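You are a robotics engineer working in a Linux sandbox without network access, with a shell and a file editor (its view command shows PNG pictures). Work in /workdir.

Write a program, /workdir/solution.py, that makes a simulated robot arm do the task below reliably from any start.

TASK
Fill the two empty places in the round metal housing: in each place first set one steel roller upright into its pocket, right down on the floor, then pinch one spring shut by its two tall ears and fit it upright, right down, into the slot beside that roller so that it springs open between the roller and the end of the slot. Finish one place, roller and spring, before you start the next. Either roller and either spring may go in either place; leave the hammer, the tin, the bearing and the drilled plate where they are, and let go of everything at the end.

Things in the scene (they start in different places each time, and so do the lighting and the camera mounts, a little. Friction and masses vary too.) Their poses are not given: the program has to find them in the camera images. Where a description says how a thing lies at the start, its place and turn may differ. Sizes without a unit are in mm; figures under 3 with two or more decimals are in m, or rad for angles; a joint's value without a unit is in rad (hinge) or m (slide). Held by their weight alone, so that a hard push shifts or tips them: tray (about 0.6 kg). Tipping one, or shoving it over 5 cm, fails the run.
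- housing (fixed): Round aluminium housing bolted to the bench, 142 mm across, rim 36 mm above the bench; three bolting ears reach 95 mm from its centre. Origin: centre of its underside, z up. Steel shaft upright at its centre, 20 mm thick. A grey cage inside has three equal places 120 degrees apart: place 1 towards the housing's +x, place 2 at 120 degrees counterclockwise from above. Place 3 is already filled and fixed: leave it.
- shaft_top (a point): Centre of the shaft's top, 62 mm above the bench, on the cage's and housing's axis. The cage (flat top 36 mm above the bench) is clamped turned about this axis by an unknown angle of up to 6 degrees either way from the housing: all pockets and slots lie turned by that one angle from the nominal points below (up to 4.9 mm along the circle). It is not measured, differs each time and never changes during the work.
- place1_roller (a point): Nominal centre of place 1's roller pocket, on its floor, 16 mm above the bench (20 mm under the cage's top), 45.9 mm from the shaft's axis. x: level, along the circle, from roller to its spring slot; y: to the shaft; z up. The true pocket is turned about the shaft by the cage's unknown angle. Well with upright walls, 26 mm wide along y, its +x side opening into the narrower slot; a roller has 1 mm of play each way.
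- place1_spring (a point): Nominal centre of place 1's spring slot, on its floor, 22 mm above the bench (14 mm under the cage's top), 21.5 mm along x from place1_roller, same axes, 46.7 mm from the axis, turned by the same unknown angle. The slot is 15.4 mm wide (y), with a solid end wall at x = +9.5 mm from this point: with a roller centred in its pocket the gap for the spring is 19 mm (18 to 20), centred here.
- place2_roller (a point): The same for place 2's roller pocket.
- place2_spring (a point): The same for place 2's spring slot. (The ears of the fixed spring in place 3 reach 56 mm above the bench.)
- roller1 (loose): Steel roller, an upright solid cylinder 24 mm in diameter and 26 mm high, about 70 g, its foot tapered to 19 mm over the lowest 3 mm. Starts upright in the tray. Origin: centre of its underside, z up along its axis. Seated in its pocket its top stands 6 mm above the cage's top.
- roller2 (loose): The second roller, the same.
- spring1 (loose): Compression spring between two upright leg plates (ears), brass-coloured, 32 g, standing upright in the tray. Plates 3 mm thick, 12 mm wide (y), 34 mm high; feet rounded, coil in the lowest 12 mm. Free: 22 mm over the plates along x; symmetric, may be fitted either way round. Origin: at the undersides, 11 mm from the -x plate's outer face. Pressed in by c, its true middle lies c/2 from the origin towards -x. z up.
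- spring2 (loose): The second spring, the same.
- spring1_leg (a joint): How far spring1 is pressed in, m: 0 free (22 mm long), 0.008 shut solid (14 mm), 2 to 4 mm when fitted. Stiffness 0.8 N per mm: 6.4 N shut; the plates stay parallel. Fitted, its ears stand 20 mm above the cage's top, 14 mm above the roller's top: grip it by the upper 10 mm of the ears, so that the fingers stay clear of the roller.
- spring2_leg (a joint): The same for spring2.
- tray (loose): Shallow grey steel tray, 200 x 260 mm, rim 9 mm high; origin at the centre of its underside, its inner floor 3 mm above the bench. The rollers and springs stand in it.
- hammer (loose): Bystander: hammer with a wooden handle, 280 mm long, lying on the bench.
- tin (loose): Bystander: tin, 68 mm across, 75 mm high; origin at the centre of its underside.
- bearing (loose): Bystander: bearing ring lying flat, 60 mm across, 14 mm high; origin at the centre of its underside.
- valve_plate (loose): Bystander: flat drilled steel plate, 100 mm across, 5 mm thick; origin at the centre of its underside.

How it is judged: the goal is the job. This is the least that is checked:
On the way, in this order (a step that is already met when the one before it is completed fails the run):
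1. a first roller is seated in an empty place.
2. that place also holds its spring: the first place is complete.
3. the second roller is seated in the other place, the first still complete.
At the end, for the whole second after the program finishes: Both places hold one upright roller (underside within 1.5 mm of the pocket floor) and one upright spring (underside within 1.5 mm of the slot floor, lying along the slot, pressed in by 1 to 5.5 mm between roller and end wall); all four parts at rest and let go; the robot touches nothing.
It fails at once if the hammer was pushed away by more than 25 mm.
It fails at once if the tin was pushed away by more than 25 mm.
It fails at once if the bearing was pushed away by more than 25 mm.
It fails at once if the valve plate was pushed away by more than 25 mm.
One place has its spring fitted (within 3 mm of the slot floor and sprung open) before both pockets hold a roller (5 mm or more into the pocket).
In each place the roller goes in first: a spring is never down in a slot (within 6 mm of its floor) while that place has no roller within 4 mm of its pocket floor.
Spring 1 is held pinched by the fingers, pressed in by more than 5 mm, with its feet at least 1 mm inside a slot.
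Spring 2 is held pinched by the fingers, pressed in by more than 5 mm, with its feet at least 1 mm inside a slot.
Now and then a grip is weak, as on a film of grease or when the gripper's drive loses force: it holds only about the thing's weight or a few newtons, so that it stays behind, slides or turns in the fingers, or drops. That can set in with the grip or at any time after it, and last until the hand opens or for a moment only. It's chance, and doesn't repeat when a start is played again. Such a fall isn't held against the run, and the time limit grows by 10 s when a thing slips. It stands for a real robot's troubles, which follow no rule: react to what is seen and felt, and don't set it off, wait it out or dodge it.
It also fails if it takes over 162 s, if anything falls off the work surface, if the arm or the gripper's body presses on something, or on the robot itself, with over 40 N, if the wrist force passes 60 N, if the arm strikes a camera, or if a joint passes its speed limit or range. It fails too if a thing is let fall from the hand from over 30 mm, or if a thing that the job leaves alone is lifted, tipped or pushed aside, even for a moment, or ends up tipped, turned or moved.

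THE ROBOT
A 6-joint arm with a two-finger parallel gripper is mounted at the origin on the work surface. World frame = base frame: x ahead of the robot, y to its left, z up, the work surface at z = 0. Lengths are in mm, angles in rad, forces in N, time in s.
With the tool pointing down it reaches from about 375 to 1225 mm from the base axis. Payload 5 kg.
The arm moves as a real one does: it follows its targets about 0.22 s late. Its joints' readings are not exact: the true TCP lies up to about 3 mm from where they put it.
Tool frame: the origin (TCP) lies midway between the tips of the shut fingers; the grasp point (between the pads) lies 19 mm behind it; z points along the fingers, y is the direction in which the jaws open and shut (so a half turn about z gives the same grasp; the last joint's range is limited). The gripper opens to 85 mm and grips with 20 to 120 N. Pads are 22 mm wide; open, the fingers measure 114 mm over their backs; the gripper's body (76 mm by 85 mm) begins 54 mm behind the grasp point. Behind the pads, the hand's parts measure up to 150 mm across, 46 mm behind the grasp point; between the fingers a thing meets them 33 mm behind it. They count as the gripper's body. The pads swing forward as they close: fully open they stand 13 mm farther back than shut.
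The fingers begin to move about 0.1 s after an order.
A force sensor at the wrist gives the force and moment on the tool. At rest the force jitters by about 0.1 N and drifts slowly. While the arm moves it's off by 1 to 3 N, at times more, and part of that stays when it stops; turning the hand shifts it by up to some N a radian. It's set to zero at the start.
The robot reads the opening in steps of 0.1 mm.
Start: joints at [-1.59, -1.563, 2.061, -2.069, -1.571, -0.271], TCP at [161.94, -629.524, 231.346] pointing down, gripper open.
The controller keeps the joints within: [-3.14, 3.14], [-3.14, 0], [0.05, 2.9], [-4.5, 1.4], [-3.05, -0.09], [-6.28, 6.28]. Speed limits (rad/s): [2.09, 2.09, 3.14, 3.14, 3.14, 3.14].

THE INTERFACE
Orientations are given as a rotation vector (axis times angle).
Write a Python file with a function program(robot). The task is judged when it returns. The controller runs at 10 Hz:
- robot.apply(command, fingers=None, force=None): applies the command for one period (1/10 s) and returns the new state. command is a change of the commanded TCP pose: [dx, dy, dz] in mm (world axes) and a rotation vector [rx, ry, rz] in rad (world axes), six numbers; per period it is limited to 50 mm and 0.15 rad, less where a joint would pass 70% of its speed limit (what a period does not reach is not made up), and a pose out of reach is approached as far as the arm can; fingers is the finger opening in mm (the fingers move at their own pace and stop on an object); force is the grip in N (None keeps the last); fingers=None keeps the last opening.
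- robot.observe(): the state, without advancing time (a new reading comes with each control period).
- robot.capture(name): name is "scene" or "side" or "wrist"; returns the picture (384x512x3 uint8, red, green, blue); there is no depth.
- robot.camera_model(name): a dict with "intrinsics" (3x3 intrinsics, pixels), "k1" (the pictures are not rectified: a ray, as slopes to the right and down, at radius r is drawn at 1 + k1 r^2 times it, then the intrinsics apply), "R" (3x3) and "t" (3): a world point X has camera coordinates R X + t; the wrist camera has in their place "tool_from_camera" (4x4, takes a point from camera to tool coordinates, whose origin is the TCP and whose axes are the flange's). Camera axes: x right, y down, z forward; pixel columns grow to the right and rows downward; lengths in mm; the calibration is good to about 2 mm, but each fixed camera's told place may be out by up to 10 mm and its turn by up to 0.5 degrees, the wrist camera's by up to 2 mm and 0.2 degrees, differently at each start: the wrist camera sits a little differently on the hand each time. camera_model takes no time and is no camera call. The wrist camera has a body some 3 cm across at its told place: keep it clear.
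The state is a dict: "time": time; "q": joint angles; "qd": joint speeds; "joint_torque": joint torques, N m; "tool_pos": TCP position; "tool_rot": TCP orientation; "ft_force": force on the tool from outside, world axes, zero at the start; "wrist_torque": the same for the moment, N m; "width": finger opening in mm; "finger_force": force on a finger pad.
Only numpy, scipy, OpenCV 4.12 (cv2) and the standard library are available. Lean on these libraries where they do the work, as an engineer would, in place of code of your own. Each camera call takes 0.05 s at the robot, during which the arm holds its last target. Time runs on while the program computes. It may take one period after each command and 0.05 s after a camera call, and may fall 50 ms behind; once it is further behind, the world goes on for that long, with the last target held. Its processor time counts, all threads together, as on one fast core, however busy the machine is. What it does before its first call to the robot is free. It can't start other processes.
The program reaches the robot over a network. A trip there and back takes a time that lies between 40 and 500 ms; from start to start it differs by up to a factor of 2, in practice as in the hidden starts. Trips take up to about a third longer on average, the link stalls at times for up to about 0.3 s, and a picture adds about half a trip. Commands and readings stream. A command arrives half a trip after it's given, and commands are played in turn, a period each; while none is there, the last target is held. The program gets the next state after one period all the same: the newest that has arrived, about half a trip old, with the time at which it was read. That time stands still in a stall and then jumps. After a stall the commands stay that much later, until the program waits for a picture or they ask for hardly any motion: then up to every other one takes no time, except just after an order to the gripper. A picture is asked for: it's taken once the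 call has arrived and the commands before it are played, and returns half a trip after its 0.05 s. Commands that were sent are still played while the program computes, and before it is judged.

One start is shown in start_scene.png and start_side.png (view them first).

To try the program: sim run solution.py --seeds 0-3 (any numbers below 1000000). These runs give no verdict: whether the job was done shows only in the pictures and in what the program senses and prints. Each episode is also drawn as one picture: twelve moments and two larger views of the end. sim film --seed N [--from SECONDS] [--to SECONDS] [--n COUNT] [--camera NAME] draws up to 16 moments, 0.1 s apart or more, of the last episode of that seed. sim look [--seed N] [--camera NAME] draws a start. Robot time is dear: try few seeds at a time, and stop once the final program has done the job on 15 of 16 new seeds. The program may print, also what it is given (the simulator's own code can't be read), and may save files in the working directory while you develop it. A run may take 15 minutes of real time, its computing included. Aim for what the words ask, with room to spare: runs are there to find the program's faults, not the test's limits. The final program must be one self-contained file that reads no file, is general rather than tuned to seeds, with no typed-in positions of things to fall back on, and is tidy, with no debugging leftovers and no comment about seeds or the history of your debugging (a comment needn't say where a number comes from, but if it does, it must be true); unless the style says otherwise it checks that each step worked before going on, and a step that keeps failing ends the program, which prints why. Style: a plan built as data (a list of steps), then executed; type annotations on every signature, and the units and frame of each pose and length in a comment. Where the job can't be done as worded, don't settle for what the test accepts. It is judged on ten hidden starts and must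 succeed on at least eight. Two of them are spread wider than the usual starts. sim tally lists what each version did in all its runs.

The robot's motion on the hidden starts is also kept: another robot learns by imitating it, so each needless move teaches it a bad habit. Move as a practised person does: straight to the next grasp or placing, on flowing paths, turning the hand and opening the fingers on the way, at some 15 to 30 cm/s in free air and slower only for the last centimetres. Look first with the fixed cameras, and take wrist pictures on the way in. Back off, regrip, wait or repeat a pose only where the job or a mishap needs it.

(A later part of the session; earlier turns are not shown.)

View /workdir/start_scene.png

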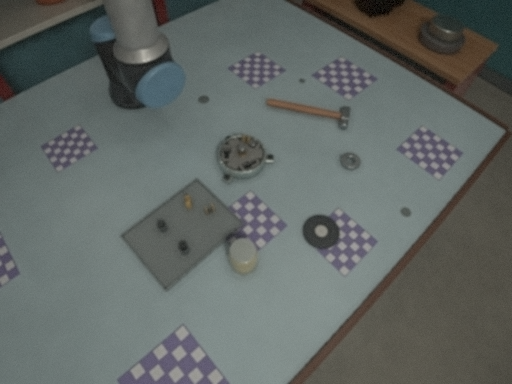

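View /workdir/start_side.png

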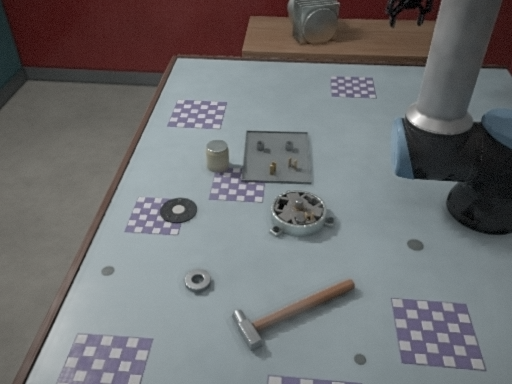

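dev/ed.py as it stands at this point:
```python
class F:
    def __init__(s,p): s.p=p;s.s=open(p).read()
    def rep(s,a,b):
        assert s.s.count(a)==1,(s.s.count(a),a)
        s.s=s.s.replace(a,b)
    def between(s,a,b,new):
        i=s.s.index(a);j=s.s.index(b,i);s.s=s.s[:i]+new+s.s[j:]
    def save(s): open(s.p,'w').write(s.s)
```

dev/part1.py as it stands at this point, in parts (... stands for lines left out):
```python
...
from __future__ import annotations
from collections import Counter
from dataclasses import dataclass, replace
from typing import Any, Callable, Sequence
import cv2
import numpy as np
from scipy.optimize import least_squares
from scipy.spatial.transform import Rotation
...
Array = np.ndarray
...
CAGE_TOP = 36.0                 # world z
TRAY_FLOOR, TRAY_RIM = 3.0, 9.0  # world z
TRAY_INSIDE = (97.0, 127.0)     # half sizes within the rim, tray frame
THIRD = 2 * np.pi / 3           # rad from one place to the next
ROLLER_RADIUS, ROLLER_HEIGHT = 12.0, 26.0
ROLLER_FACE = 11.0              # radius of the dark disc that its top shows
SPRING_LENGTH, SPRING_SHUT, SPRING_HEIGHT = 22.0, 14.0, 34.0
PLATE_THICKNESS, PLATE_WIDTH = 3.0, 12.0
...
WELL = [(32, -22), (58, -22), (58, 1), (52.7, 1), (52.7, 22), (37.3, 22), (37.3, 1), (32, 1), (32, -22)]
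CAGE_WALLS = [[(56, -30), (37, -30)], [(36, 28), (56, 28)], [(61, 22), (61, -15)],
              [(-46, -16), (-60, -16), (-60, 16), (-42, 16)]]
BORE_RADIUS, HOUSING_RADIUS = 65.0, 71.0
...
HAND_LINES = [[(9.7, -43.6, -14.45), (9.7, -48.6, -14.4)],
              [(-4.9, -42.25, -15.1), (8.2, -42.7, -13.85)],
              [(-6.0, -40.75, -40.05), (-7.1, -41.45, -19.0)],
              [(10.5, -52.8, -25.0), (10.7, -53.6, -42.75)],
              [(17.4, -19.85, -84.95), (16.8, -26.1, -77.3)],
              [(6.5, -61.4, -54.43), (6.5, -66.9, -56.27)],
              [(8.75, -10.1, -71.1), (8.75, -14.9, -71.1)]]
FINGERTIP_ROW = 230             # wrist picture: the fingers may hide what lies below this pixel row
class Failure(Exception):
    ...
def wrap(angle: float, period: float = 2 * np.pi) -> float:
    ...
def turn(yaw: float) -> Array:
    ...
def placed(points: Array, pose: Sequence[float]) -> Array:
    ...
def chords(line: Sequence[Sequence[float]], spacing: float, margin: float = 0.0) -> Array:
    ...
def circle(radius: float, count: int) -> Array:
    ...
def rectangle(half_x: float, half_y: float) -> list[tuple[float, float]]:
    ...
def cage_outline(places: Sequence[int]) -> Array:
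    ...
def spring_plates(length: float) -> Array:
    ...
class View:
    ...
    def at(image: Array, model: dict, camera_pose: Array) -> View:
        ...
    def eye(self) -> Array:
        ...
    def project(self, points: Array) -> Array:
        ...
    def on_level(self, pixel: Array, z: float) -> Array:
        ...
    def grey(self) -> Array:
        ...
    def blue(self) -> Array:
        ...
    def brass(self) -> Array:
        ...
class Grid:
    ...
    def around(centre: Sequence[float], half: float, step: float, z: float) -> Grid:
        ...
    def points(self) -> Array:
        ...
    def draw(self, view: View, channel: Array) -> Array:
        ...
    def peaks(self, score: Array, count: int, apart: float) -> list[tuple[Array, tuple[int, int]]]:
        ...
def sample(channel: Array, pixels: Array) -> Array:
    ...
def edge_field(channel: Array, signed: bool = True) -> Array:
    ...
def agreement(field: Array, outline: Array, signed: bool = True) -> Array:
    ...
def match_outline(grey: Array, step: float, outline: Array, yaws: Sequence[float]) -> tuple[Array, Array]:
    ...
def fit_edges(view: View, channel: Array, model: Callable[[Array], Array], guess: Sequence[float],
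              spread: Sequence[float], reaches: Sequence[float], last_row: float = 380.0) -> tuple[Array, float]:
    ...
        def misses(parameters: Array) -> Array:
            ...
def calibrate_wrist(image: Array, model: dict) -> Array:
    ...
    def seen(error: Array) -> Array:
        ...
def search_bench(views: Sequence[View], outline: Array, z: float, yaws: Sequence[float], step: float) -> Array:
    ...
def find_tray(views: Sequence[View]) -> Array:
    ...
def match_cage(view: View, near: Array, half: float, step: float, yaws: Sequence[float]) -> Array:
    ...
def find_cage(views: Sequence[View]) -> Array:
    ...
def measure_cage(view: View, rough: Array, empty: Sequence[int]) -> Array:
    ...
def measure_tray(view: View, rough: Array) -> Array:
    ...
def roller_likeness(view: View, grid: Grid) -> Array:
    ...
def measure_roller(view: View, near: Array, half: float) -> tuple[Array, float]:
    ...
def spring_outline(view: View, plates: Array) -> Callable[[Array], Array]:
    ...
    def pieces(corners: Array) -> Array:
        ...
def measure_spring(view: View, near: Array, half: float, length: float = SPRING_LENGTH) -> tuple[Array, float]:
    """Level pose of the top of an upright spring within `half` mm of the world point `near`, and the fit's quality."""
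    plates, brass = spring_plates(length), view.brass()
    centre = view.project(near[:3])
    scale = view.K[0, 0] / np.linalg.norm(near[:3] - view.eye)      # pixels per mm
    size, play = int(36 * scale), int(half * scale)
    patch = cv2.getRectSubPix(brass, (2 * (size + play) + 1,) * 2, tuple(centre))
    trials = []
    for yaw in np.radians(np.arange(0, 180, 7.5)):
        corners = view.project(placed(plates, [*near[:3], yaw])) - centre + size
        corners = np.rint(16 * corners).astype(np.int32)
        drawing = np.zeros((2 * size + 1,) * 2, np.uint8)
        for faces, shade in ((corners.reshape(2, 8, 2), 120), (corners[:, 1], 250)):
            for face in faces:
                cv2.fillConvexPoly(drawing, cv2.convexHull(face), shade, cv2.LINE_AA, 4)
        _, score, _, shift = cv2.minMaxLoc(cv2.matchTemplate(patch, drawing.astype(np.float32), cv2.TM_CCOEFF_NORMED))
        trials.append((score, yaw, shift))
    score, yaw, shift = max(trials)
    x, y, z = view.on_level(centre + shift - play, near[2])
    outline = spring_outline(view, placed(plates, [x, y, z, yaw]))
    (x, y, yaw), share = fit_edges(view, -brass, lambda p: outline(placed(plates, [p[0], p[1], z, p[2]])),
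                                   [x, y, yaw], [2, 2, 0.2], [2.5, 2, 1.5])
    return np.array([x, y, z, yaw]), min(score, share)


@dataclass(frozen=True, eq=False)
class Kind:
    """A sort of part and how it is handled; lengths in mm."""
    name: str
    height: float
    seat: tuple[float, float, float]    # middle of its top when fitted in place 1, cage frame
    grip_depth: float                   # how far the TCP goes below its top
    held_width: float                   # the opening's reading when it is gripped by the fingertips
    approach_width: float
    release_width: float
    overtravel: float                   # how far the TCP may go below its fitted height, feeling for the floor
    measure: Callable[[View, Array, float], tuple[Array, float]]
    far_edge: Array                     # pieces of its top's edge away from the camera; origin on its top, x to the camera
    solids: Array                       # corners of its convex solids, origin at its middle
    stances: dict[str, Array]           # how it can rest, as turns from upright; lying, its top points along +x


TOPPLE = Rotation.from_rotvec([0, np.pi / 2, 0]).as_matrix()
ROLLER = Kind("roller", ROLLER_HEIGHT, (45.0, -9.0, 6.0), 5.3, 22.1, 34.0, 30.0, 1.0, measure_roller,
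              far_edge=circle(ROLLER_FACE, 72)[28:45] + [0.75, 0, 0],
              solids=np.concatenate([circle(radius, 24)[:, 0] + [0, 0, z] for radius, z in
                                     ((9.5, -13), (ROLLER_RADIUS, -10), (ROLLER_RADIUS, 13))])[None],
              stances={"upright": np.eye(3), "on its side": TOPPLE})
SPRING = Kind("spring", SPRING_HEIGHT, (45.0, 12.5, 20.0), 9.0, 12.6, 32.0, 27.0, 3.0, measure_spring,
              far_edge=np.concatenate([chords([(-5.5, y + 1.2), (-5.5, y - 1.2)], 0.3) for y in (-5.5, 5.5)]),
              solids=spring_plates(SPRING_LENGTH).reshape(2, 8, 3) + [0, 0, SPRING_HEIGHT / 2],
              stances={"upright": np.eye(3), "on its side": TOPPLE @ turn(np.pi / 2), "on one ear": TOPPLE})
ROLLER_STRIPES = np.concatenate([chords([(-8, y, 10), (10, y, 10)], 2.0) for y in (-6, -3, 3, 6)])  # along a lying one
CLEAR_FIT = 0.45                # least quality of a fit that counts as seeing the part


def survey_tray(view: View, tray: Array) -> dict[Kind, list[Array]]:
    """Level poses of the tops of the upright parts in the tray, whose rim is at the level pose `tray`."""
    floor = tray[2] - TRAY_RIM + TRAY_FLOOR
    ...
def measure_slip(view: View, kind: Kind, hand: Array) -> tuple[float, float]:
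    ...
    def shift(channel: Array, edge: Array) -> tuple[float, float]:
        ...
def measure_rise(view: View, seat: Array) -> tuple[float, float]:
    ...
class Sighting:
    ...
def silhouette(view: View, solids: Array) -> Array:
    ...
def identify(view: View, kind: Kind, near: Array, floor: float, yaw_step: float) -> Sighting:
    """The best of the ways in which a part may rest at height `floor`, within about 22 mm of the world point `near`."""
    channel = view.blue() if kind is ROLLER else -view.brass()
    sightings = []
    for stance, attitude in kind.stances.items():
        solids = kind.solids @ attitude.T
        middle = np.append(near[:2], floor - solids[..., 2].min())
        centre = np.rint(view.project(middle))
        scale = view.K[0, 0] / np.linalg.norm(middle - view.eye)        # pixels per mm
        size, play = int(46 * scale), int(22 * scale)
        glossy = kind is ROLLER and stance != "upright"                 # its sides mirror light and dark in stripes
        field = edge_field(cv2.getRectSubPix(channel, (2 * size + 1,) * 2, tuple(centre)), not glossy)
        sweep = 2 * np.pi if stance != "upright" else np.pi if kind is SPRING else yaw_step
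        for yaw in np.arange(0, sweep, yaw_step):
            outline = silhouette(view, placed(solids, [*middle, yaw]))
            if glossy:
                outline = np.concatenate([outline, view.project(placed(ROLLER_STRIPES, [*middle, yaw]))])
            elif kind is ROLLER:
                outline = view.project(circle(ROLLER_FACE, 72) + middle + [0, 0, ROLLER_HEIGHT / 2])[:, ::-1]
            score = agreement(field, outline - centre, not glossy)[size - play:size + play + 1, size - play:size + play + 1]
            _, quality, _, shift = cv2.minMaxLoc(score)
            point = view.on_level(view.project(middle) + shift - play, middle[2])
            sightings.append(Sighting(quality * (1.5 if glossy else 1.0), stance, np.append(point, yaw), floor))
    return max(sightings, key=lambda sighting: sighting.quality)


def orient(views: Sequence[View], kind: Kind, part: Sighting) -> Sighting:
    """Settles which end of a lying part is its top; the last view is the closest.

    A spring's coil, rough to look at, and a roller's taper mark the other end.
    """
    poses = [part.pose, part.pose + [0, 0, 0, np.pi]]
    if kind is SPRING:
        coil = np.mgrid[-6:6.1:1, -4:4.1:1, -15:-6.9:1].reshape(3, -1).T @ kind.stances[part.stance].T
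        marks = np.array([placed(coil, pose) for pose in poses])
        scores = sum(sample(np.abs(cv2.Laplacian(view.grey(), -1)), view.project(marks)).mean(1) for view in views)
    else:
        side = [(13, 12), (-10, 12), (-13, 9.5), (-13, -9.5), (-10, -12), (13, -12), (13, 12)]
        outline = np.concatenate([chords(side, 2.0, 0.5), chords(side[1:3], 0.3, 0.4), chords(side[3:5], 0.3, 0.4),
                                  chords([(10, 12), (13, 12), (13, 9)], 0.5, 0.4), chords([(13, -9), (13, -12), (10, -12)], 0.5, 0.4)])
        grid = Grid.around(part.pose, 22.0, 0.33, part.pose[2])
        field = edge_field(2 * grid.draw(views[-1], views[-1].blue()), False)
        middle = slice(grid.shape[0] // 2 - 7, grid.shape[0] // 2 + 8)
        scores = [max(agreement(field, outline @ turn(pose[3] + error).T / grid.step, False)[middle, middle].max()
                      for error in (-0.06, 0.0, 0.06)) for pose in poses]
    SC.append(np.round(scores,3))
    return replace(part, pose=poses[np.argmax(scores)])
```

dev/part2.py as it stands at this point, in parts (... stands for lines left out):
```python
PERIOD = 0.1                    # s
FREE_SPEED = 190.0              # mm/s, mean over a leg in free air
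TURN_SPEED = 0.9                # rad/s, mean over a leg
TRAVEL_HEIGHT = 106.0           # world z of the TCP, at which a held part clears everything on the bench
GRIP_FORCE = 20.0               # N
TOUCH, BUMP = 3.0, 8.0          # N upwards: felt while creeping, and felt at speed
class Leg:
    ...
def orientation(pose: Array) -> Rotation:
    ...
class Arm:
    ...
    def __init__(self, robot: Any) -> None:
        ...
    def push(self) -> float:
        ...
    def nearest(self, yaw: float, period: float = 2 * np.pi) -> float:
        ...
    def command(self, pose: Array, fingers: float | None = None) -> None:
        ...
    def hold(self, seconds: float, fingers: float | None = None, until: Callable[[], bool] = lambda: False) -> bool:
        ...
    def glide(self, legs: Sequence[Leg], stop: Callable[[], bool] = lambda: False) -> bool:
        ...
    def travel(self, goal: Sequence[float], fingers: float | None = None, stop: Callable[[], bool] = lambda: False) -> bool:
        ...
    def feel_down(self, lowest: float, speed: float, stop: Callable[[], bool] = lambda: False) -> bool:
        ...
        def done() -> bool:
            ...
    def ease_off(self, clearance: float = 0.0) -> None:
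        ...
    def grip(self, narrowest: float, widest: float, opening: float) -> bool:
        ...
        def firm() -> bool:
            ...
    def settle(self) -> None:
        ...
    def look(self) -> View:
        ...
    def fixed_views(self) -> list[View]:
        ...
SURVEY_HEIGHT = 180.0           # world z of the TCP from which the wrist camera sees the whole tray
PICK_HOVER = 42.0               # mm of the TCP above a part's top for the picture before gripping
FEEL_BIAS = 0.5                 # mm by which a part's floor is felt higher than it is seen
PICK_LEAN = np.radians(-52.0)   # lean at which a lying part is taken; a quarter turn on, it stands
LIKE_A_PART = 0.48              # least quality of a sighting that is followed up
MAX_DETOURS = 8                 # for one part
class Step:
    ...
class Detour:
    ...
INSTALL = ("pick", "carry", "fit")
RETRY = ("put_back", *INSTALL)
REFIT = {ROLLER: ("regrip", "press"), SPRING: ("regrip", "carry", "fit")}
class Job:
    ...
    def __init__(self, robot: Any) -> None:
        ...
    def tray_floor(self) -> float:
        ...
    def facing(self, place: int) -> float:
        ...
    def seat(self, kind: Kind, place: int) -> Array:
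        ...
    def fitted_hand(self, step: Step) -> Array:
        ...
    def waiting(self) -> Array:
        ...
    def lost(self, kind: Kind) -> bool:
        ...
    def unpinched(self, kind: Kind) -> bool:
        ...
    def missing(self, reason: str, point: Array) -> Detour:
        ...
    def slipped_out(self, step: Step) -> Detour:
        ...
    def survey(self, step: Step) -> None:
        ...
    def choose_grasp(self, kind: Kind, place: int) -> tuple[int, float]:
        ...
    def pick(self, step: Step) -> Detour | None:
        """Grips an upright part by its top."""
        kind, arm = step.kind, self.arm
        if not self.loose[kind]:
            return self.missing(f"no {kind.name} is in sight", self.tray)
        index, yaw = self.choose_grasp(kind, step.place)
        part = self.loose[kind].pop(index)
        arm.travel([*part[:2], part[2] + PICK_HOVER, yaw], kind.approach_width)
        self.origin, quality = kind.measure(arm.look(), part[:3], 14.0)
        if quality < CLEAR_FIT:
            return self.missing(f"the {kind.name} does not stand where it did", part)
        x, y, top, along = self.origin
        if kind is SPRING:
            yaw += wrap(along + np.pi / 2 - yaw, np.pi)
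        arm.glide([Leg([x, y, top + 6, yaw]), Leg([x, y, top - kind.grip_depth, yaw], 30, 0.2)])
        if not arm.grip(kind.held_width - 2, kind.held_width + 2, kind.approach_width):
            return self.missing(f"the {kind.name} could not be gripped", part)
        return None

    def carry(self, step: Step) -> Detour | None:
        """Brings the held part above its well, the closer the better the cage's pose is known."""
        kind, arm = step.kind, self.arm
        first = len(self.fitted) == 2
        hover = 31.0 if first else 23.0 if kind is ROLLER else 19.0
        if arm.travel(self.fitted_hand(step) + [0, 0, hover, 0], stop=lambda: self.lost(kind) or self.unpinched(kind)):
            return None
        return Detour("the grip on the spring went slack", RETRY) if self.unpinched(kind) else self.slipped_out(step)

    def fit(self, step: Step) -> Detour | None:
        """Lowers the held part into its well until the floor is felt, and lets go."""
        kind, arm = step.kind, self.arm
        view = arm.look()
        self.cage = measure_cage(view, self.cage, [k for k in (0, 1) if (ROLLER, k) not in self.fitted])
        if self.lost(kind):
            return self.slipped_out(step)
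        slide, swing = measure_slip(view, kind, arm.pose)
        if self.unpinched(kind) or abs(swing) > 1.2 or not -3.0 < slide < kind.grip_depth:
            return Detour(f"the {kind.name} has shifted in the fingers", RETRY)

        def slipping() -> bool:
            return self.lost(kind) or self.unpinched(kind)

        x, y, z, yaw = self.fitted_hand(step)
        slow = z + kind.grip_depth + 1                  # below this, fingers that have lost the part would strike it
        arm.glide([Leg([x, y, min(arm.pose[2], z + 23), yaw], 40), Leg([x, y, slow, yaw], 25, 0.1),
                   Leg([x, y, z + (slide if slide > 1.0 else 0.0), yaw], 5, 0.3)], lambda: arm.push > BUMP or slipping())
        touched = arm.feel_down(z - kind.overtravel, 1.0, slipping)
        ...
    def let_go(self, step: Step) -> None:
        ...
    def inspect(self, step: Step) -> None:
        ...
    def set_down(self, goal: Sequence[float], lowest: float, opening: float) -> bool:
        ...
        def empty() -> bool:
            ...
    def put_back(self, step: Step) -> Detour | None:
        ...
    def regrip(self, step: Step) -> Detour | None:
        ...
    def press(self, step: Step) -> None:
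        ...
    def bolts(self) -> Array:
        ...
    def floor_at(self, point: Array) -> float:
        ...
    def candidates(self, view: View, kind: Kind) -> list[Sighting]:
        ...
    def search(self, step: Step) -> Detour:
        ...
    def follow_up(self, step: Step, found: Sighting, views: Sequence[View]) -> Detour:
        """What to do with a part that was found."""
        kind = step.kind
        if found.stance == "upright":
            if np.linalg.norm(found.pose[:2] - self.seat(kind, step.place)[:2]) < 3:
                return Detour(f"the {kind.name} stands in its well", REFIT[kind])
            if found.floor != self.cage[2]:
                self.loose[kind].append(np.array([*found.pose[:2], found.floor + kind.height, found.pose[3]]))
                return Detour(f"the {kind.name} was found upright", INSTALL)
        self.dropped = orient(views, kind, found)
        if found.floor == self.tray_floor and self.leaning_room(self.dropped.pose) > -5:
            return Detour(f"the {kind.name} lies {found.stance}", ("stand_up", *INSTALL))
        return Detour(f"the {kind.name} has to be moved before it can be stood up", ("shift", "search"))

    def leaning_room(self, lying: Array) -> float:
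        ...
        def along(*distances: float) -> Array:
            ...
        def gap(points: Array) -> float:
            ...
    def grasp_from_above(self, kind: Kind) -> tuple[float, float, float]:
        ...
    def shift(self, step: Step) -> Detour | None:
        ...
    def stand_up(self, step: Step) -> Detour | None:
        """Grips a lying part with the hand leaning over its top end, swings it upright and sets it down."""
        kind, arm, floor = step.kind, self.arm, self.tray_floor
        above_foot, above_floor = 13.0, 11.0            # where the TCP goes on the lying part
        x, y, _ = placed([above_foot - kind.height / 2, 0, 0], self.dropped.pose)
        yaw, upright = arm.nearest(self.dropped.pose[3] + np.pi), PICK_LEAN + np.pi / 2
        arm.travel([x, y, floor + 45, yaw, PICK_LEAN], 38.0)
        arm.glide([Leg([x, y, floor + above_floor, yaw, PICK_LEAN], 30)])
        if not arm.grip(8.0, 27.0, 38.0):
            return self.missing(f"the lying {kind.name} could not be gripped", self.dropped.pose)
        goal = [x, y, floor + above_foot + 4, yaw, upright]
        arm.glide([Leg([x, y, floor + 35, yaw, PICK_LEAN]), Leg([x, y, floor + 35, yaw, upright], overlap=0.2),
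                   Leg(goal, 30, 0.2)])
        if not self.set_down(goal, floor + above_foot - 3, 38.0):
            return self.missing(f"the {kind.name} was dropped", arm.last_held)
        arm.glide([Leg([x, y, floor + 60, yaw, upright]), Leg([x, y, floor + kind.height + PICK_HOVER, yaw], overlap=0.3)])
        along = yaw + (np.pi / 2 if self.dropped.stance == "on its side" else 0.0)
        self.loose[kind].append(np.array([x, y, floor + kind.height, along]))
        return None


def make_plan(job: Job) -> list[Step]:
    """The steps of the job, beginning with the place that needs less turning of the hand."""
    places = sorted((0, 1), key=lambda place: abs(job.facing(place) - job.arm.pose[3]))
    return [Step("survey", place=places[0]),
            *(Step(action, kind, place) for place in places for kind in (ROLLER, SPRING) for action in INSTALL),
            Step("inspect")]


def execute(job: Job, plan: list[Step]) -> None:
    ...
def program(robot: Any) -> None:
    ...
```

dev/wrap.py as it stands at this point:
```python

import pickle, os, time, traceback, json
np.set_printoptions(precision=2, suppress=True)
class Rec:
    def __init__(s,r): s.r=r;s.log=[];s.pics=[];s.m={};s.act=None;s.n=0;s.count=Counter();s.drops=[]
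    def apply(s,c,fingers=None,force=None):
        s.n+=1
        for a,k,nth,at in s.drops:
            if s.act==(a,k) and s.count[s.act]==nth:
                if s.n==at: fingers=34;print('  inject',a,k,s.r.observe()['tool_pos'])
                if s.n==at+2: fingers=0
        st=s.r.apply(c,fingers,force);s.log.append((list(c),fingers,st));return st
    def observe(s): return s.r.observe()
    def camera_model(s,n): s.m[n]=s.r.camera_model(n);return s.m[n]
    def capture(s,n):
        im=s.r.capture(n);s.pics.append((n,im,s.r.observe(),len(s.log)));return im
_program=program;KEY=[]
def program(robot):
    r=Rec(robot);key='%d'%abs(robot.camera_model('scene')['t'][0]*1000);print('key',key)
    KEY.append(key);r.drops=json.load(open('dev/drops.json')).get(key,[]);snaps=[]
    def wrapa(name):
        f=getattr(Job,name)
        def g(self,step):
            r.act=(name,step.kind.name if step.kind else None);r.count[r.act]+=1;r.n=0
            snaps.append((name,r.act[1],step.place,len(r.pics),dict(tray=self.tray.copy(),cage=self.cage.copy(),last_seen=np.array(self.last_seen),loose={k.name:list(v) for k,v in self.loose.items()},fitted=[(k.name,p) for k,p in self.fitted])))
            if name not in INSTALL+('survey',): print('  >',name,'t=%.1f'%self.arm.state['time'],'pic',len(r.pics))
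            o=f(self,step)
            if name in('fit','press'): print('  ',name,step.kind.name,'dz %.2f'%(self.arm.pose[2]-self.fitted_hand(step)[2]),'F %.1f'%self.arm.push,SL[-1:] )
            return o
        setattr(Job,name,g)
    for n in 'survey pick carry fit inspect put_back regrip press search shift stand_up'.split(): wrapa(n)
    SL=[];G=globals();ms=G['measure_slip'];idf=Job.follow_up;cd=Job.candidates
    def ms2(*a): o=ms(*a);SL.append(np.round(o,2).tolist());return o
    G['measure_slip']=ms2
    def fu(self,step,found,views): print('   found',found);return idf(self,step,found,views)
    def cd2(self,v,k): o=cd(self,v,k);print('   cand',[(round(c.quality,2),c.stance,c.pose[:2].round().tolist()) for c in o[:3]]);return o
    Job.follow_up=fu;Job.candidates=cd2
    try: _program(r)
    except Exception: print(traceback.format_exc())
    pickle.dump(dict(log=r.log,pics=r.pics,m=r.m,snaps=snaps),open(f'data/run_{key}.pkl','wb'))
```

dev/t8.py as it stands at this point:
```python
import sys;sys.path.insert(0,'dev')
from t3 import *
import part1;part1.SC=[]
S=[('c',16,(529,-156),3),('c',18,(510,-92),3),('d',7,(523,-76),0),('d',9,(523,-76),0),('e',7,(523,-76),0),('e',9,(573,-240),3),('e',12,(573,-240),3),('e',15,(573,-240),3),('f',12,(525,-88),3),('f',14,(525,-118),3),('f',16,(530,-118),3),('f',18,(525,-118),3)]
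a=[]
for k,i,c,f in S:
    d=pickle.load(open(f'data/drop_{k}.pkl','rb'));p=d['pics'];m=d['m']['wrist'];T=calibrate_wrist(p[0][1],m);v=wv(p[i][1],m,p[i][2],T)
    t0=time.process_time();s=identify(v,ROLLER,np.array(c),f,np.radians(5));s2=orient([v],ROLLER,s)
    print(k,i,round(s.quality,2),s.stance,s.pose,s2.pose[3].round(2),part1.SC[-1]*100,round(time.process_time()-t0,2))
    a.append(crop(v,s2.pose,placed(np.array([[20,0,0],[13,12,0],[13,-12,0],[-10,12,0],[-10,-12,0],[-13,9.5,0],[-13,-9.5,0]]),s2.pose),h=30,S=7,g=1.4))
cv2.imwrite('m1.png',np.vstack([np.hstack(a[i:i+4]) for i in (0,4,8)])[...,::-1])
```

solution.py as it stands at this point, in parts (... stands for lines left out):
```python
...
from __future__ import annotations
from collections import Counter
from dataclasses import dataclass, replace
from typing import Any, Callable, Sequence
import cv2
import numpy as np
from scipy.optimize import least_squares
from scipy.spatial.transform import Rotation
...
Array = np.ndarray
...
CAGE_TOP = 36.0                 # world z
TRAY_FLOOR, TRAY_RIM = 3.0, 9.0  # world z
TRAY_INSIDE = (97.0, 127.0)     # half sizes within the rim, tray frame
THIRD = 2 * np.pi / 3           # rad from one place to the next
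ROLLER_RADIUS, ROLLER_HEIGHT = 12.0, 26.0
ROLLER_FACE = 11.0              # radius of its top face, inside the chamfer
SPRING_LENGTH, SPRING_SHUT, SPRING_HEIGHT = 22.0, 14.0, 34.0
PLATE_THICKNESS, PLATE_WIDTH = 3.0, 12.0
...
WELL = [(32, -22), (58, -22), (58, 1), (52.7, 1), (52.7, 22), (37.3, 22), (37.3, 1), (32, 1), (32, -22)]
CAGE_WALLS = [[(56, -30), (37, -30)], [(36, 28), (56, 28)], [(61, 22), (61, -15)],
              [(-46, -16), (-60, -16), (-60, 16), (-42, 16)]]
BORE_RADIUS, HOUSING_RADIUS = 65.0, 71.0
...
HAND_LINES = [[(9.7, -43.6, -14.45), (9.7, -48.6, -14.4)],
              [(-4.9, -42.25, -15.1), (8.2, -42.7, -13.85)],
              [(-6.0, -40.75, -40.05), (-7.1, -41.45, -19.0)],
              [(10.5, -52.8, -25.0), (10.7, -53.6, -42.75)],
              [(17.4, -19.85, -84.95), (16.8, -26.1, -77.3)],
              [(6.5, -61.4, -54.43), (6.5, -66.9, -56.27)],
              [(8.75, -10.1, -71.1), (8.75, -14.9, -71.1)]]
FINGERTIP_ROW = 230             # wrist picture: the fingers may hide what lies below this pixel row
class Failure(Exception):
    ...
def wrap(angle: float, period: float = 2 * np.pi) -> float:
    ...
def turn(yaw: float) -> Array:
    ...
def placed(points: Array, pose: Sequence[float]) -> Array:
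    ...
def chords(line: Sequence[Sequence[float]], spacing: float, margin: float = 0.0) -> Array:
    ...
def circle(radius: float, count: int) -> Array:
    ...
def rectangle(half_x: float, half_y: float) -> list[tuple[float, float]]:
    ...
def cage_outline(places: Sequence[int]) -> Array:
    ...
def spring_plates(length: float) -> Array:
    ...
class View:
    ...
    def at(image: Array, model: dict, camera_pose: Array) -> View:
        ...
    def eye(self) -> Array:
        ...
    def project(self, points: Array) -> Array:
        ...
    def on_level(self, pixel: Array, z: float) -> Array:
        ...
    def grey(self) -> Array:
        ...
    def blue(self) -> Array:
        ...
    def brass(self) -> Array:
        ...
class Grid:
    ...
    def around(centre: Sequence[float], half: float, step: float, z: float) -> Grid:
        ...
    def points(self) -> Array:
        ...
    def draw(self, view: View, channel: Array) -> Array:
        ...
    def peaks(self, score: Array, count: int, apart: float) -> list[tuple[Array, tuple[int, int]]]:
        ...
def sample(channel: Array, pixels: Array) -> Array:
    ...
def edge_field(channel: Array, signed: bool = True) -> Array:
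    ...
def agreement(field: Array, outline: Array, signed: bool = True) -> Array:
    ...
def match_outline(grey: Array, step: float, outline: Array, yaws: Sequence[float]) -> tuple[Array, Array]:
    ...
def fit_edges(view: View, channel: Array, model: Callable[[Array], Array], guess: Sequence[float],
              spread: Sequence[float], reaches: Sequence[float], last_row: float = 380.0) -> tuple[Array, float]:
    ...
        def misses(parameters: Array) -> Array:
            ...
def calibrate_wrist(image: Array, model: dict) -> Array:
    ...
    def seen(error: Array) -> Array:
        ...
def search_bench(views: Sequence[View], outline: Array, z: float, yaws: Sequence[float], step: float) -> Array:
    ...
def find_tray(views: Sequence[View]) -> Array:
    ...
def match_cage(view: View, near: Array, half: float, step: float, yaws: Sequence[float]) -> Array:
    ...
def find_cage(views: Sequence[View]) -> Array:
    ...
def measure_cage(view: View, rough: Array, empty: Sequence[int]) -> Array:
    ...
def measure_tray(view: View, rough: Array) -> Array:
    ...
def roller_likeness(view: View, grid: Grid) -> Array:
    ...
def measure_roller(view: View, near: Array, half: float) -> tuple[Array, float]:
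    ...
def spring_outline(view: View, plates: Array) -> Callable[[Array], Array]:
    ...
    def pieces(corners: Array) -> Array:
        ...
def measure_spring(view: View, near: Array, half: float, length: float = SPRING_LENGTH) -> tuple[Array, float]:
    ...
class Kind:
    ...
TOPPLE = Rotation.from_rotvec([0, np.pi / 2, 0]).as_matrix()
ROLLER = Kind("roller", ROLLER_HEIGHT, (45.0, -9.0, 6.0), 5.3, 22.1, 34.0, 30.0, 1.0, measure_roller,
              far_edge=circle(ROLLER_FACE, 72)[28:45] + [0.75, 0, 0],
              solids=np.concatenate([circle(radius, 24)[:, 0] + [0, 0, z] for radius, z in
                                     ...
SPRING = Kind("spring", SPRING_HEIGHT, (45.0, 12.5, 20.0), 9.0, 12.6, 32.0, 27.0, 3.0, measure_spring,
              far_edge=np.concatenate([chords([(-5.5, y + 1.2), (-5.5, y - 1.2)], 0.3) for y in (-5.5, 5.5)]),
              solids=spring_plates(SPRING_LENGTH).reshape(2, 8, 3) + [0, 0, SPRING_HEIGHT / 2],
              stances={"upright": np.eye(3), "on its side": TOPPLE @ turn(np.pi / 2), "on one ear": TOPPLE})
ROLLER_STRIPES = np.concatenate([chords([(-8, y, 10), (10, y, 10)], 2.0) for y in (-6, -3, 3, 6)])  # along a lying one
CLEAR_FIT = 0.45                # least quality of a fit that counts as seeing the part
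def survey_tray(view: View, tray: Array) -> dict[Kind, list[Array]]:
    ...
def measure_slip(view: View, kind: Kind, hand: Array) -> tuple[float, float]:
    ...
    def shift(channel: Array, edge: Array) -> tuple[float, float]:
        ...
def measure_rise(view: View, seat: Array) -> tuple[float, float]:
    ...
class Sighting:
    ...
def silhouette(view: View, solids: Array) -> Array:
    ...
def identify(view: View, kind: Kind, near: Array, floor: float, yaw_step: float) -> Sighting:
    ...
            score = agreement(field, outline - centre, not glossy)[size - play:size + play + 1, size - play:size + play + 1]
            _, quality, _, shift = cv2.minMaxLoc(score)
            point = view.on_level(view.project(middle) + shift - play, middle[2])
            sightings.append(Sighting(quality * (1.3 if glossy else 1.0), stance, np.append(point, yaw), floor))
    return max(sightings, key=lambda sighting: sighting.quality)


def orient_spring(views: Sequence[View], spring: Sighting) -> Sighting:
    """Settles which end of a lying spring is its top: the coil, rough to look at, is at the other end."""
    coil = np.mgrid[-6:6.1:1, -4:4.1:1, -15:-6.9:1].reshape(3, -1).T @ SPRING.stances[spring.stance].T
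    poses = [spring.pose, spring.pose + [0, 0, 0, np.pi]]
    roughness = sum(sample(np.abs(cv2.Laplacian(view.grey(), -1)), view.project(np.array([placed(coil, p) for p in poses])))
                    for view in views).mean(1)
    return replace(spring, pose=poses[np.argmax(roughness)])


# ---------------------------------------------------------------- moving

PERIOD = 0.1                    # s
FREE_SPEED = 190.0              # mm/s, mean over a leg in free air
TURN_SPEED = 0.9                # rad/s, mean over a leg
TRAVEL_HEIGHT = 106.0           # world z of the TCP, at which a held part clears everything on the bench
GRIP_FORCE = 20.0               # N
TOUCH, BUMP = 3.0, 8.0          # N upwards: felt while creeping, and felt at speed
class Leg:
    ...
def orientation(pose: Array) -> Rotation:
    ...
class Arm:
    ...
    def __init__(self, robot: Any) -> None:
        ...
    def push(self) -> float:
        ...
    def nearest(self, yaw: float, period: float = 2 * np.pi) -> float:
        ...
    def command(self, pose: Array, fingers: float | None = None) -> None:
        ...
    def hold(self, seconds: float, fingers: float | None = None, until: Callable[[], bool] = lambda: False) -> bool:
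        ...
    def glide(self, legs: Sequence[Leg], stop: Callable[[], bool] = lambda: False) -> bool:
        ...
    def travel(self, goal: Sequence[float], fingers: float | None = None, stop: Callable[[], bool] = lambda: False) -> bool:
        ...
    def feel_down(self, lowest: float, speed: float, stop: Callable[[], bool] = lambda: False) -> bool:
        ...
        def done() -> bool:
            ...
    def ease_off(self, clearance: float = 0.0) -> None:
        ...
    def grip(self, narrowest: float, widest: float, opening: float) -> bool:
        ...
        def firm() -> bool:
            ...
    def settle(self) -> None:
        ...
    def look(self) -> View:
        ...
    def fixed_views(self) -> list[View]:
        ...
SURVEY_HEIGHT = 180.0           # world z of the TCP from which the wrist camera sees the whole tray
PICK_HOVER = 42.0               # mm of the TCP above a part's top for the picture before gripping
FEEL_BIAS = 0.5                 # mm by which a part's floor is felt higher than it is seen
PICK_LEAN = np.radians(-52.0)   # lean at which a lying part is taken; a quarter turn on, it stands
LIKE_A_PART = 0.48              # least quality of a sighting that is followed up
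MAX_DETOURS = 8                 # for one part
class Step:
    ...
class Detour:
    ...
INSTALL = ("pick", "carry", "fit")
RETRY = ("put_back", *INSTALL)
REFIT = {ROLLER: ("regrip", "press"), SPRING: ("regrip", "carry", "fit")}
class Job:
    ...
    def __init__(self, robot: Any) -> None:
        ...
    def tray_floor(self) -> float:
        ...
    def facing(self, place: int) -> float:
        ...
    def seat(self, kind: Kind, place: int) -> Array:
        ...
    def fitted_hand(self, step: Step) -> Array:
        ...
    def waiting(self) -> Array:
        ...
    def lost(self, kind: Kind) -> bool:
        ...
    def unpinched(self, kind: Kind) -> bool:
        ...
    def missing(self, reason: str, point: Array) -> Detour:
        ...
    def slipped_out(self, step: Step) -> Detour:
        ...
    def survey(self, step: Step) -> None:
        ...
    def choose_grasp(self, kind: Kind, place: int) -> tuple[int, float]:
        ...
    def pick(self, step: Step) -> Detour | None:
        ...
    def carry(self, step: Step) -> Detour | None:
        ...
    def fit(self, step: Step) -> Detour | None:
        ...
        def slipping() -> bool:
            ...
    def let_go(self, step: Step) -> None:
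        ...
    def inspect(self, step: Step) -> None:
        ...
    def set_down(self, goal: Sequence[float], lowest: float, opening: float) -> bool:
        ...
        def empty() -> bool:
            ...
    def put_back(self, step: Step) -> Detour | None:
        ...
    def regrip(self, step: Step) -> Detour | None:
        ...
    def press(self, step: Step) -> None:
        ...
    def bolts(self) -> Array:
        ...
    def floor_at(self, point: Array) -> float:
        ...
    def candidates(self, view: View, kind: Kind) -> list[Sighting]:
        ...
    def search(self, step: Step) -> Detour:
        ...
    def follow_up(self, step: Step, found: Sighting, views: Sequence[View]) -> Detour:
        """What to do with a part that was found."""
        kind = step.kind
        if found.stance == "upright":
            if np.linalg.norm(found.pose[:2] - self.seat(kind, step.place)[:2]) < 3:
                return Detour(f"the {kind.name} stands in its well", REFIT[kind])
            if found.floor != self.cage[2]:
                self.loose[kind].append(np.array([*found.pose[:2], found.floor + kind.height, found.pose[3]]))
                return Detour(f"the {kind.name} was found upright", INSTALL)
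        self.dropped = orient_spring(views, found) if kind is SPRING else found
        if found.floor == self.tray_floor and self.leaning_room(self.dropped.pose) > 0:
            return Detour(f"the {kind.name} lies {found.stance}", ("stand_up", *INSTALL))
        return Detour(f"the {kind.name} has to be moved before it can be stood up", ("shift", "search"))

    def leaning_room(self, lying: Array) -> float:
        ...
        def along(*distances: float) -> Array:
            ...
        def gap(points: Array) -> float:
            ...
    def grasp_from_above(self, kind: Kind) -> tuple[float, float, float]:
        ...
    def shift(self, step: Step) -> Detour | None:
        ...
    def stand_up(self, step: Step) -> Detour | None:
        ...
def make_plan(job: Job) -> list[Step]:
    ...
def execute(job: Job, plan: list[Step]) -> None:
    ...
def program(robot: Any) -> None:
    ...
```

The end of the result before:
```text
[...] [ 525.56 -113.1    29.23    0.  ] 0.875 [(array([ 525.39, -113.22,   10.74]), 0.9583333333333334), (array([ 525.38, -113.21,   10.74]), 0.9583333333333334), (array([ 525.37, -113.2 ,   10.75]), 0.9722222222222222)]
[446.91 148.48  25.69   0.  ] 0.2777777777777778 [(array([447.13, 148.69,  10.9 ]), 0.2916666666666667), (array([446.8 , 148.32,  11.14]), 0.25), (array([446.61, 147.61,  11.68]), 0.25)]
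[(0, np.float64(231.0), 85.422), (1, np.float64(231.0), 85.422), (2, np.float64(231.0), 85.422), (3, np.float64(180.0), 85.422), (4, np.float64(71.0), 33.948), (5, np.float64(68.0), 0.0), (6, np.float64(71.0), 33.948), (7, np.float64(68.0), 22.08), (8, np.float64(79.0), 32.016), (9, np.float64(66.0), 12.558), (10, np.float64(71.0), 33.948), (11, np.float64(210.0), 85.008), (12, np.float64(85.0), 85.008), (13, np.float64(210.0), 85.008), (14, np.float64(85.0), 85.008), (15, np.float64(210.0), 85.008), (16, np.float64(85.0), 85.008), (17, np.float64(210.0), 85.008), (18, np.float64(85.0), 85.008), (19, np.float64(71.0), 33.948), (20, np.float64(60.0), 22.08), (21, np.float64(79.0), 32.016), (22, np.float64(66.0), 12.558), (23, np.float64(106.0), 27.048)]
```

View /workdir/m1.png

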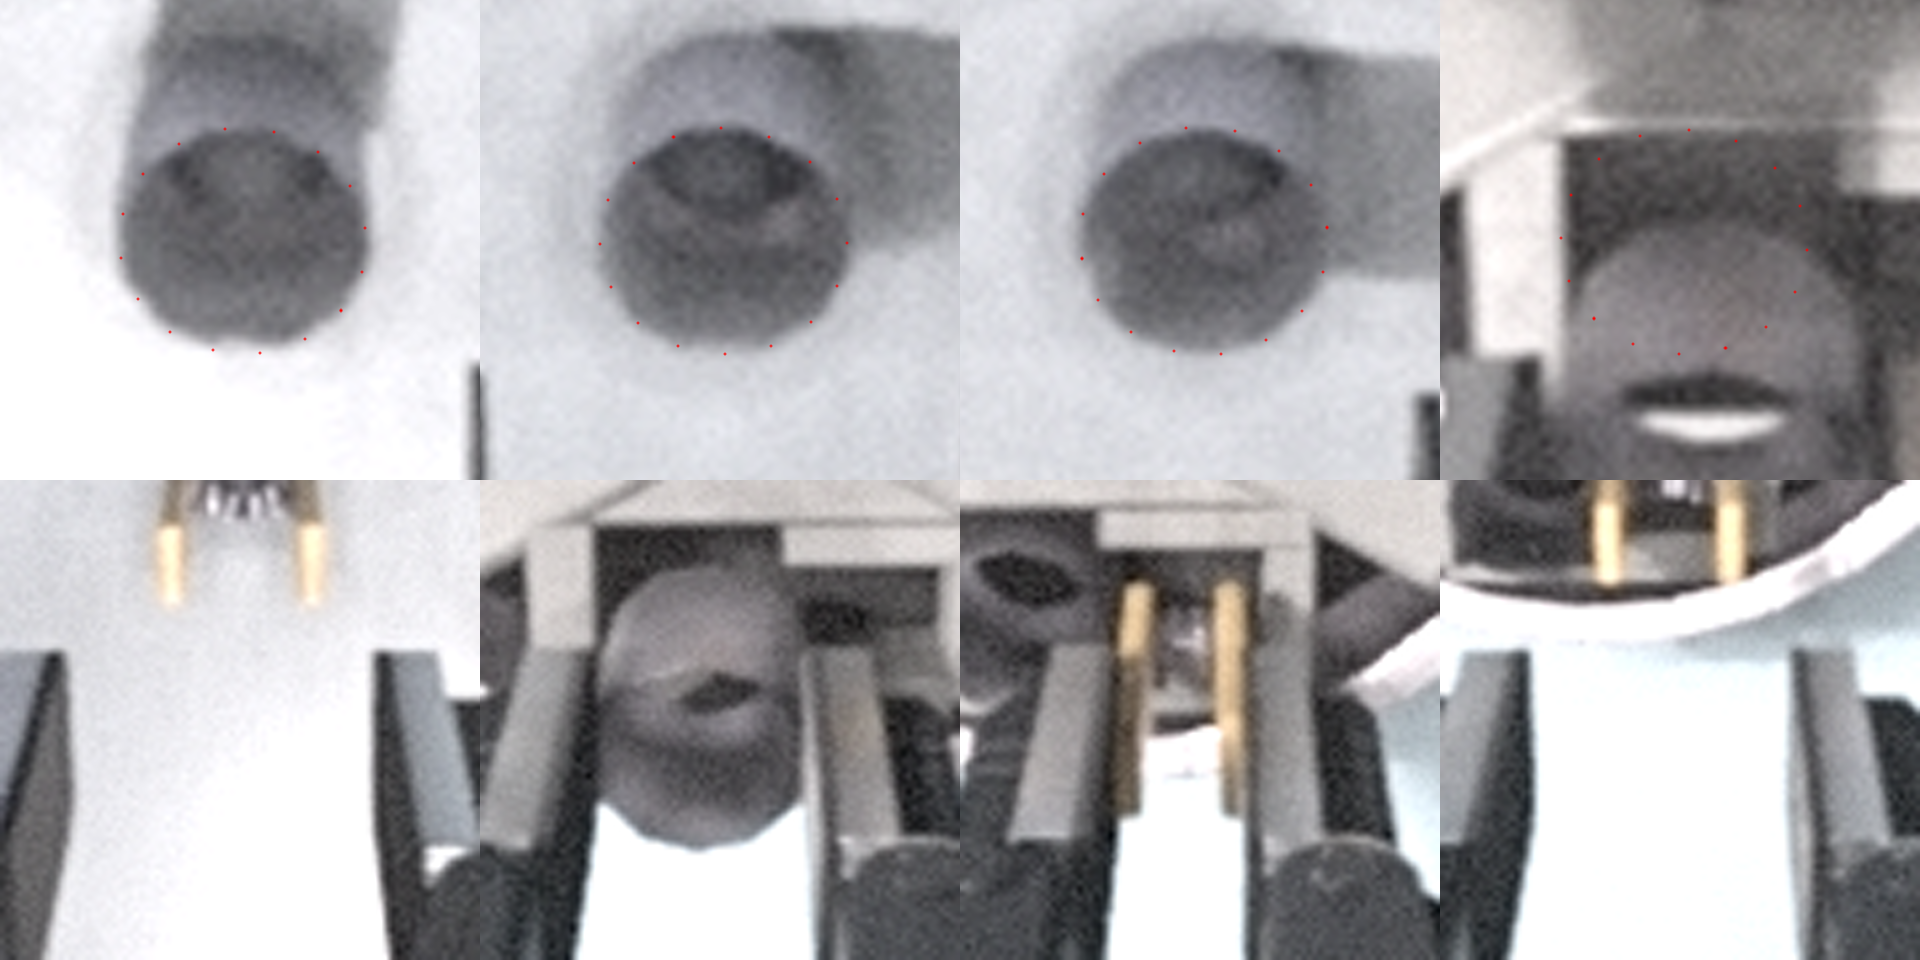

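```bash
cd /workdir; python3 - <<'E'
import sys;sys.path.insert(0,'dev')
from ed import F
f=F('dev/part1.py')
f.between("def orient(","    return replace(part",'''def orient_spring(views: Sequence[View], spring: Sighting) -> Sighting:
    """Settles which end of a lying spring is its top: the coil, rough to look at, is at the other end."""
    coil = np.mgrid[-6:6.1:1, -4:4.1:1, -15:-6.9:1].reshape(3, -1).T @ SPRING.stances[spring.stance].T
    poses = [spring.pose, spring.pose + [0, 0, 0, np.pi]]
    marks = np.array([placed(coil, pose) for pose in poses])
    roughness = sum(sample(np.abs(cv2.Laplacian(view.grey(), -1)), view.project(marks)).mean(1) for view in views)
''')
f.rep("replace(part, pose=poses[np.argmax(scores)])","replace(spring, pose=poses[np.argmax(roughness)])")
f.rep("((9.5, -13), (ROLLER_RADIUS, -10), (ROLLER_RADIUS, 13))","((ROLLER_FACE, -13), (ROLLER_RADIUS, -12), (ROLLER_RADIUS, 12), (ROLLER_FACE, 13))")
f.rep("[chords([(-8, y, 10), (10, y, 10)], 2.0) for y in (-6, -3, 3, 6)])  # along a lying one","[chords([(-10, y, 10), (10, y, 10)], 1.5) for y in np.arange(-8, 9, 2)])  # lying")
f.rep("        sweep = 2 * np.pi if stance != \"upright\" else np.pi if kind is SPRING else yaw_step\n        for yaw in np.arange(0, sweep, yaw_step):","        for yaw in np.arange(0, np.pi, yaw_step) if kind is SPRING or glossy else [0.0]:")
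f.save()
f=F('dev/part2.py')
f.rep("orient(views, kind, found)","orient_spring(views, found) if kind is SPRING else found")
f.rep('("stand_up", *INSTALL))','STAND)')
f.rep('RETRY = ','STAND = ("stand_up", "check_standing", *INSTALL)\nRETRY = ')
f.rep('''        if found.floor == self.tray_floor and self.leaning_room(self.dropped.pose) > -5:
''','''        if kind is ROLLER:      # its ends look alike: take the one with more room for its top
            self.dropped = replace(found, pose=max(found.pose, found.pose + [0, 0, 0, np.pi], key=self.leaning_room))
        if found.floor == self.tray_floor and self.leaning_room(self.dropped.pose) > -5:
''')
f.rep("self.dropped = orient_spring(views, found) if kind is SPRING else found\n        if kind is ROLLER:      # its","if kind is SPRING:\n            self.dropped = orient_spring(views, found)\n        else:                   # its")
f.between("        arm.glide([Leg([x, y, floor + 60, yaw, upright])","def make_plan",'''        return None

    def check_standing(self, step: Step) -> Detour | None:
        """Rights the hand over a part just stood up. A shallow pinch tells a roller's top from its tapered foot."""
        kind, arm = step.kind, self.arm
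        x, y, _, yaw, lean = arm.pose
        top = self.tray_floor + kind.height
        arm.glide([Leg([x, y, top + 20, yaw, lean]), Leg([x, y, top + 20, yaw], overlap=0.2)])
        if kind is ROLLER:
            arm.glide([Leg([x, y, top - 2.3, yaw], 25)])
            if not arm.grip(14.0, 26.0, 38.0):
                return self.missing("the roller was not stood up", arm.pose)
            arm.hold(0.2)
            tapered = arm.state["width"] < kind.held_width - 1.0
            arm.hold(0.4, 38.0)
            if tapered:
                return Detour("the roller stands on its head", ("stand_up", *STAND))
        along = yaw + (np.pi / 2 if self.dropped.stance == "on its side" else 0.0)
        self.loose[kind].append(np.array([x, y, top, along]))
        return None


''')
f.save()
f=F('dev/wrap.py');f.rep("shift stand_up","shift stand_up check_standing");f.rep("            return o\n","            if name=='check_standing': print('   w',[round(s['width'],1) for c,f,s in r.log[-9:]])\n            return o\n");f.save()
f=F('dev/t8.py');f.rep("s2=orient([v],ROLLER,s)","s2=s");f.rep("part1.SC[-1]*100,","");f.rep("S=[","S=[('a',7,(478,-30),3),('a',6,(478,-30),3),('e',8,(573,-240),3),('e',11,(573,-240),3),('e',8,(500,-213),3),");f.save()
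E
OMP_NUM_THREADS=1 python3 dev/t8.py
```

```text
a 7 0.59 upright [479.57 -25.59  16.     0.  ] 0.0 0.11
a 6 0.54 upright [479.92 -25.73  16.     0.  ] 0.0 0.08
e 8 0.73 on its side [ 582.46 -218.99   15.      0.79] 0.79 0.08
e 11 0.78 on its side [ 586.97 -221.49   15.      0.7 ] 0.7 0.08
e 8 0.49 upright [ 505.45 -198.57   16.      0.  ] 0.0 0.07
c 16 0.76 upright [ 529.02 -154.62   16.      0.  ] 0.0 0.11
c 18 0.77 upright [509.65 -87.78  16.     0.  ] 0.0 0.12
d 7 0.67 on its side [525.78 -81.99  12.     1.66] 1.66 0.12
d 9 0.58 on its side [524.44 -82.28  12.     1.66] 1.66 0.14
e 7 0.57 on its side [522.25 -81.83  12.     1.66] 1.66 0.13
e 9 0.61 upright [ 571.49 -240.47   16.      0.  ] 0.0 0.13
e 12 0.71 on its side [ 586.03 -221.14   15.      0.79] 0.79 0.1
e 15 0.67 on its side [ 589.24 -224.73   15.      0.7 ] 0.7 0.11
f 12 0.74 on its side [525.58 -88.41  15.     0.87] 0.87 0.13
f 14 0.75 on its side [ 523.41 -118.29   15.      1.31] 1.31 0.12
f 16 0.67 on its side [ 523.82 -118.51   15.      1.22] 1.22 0.12
f 18 0.76 on its side [ 524.17 -115.58   15.      1.31] 1.31 0.11
```

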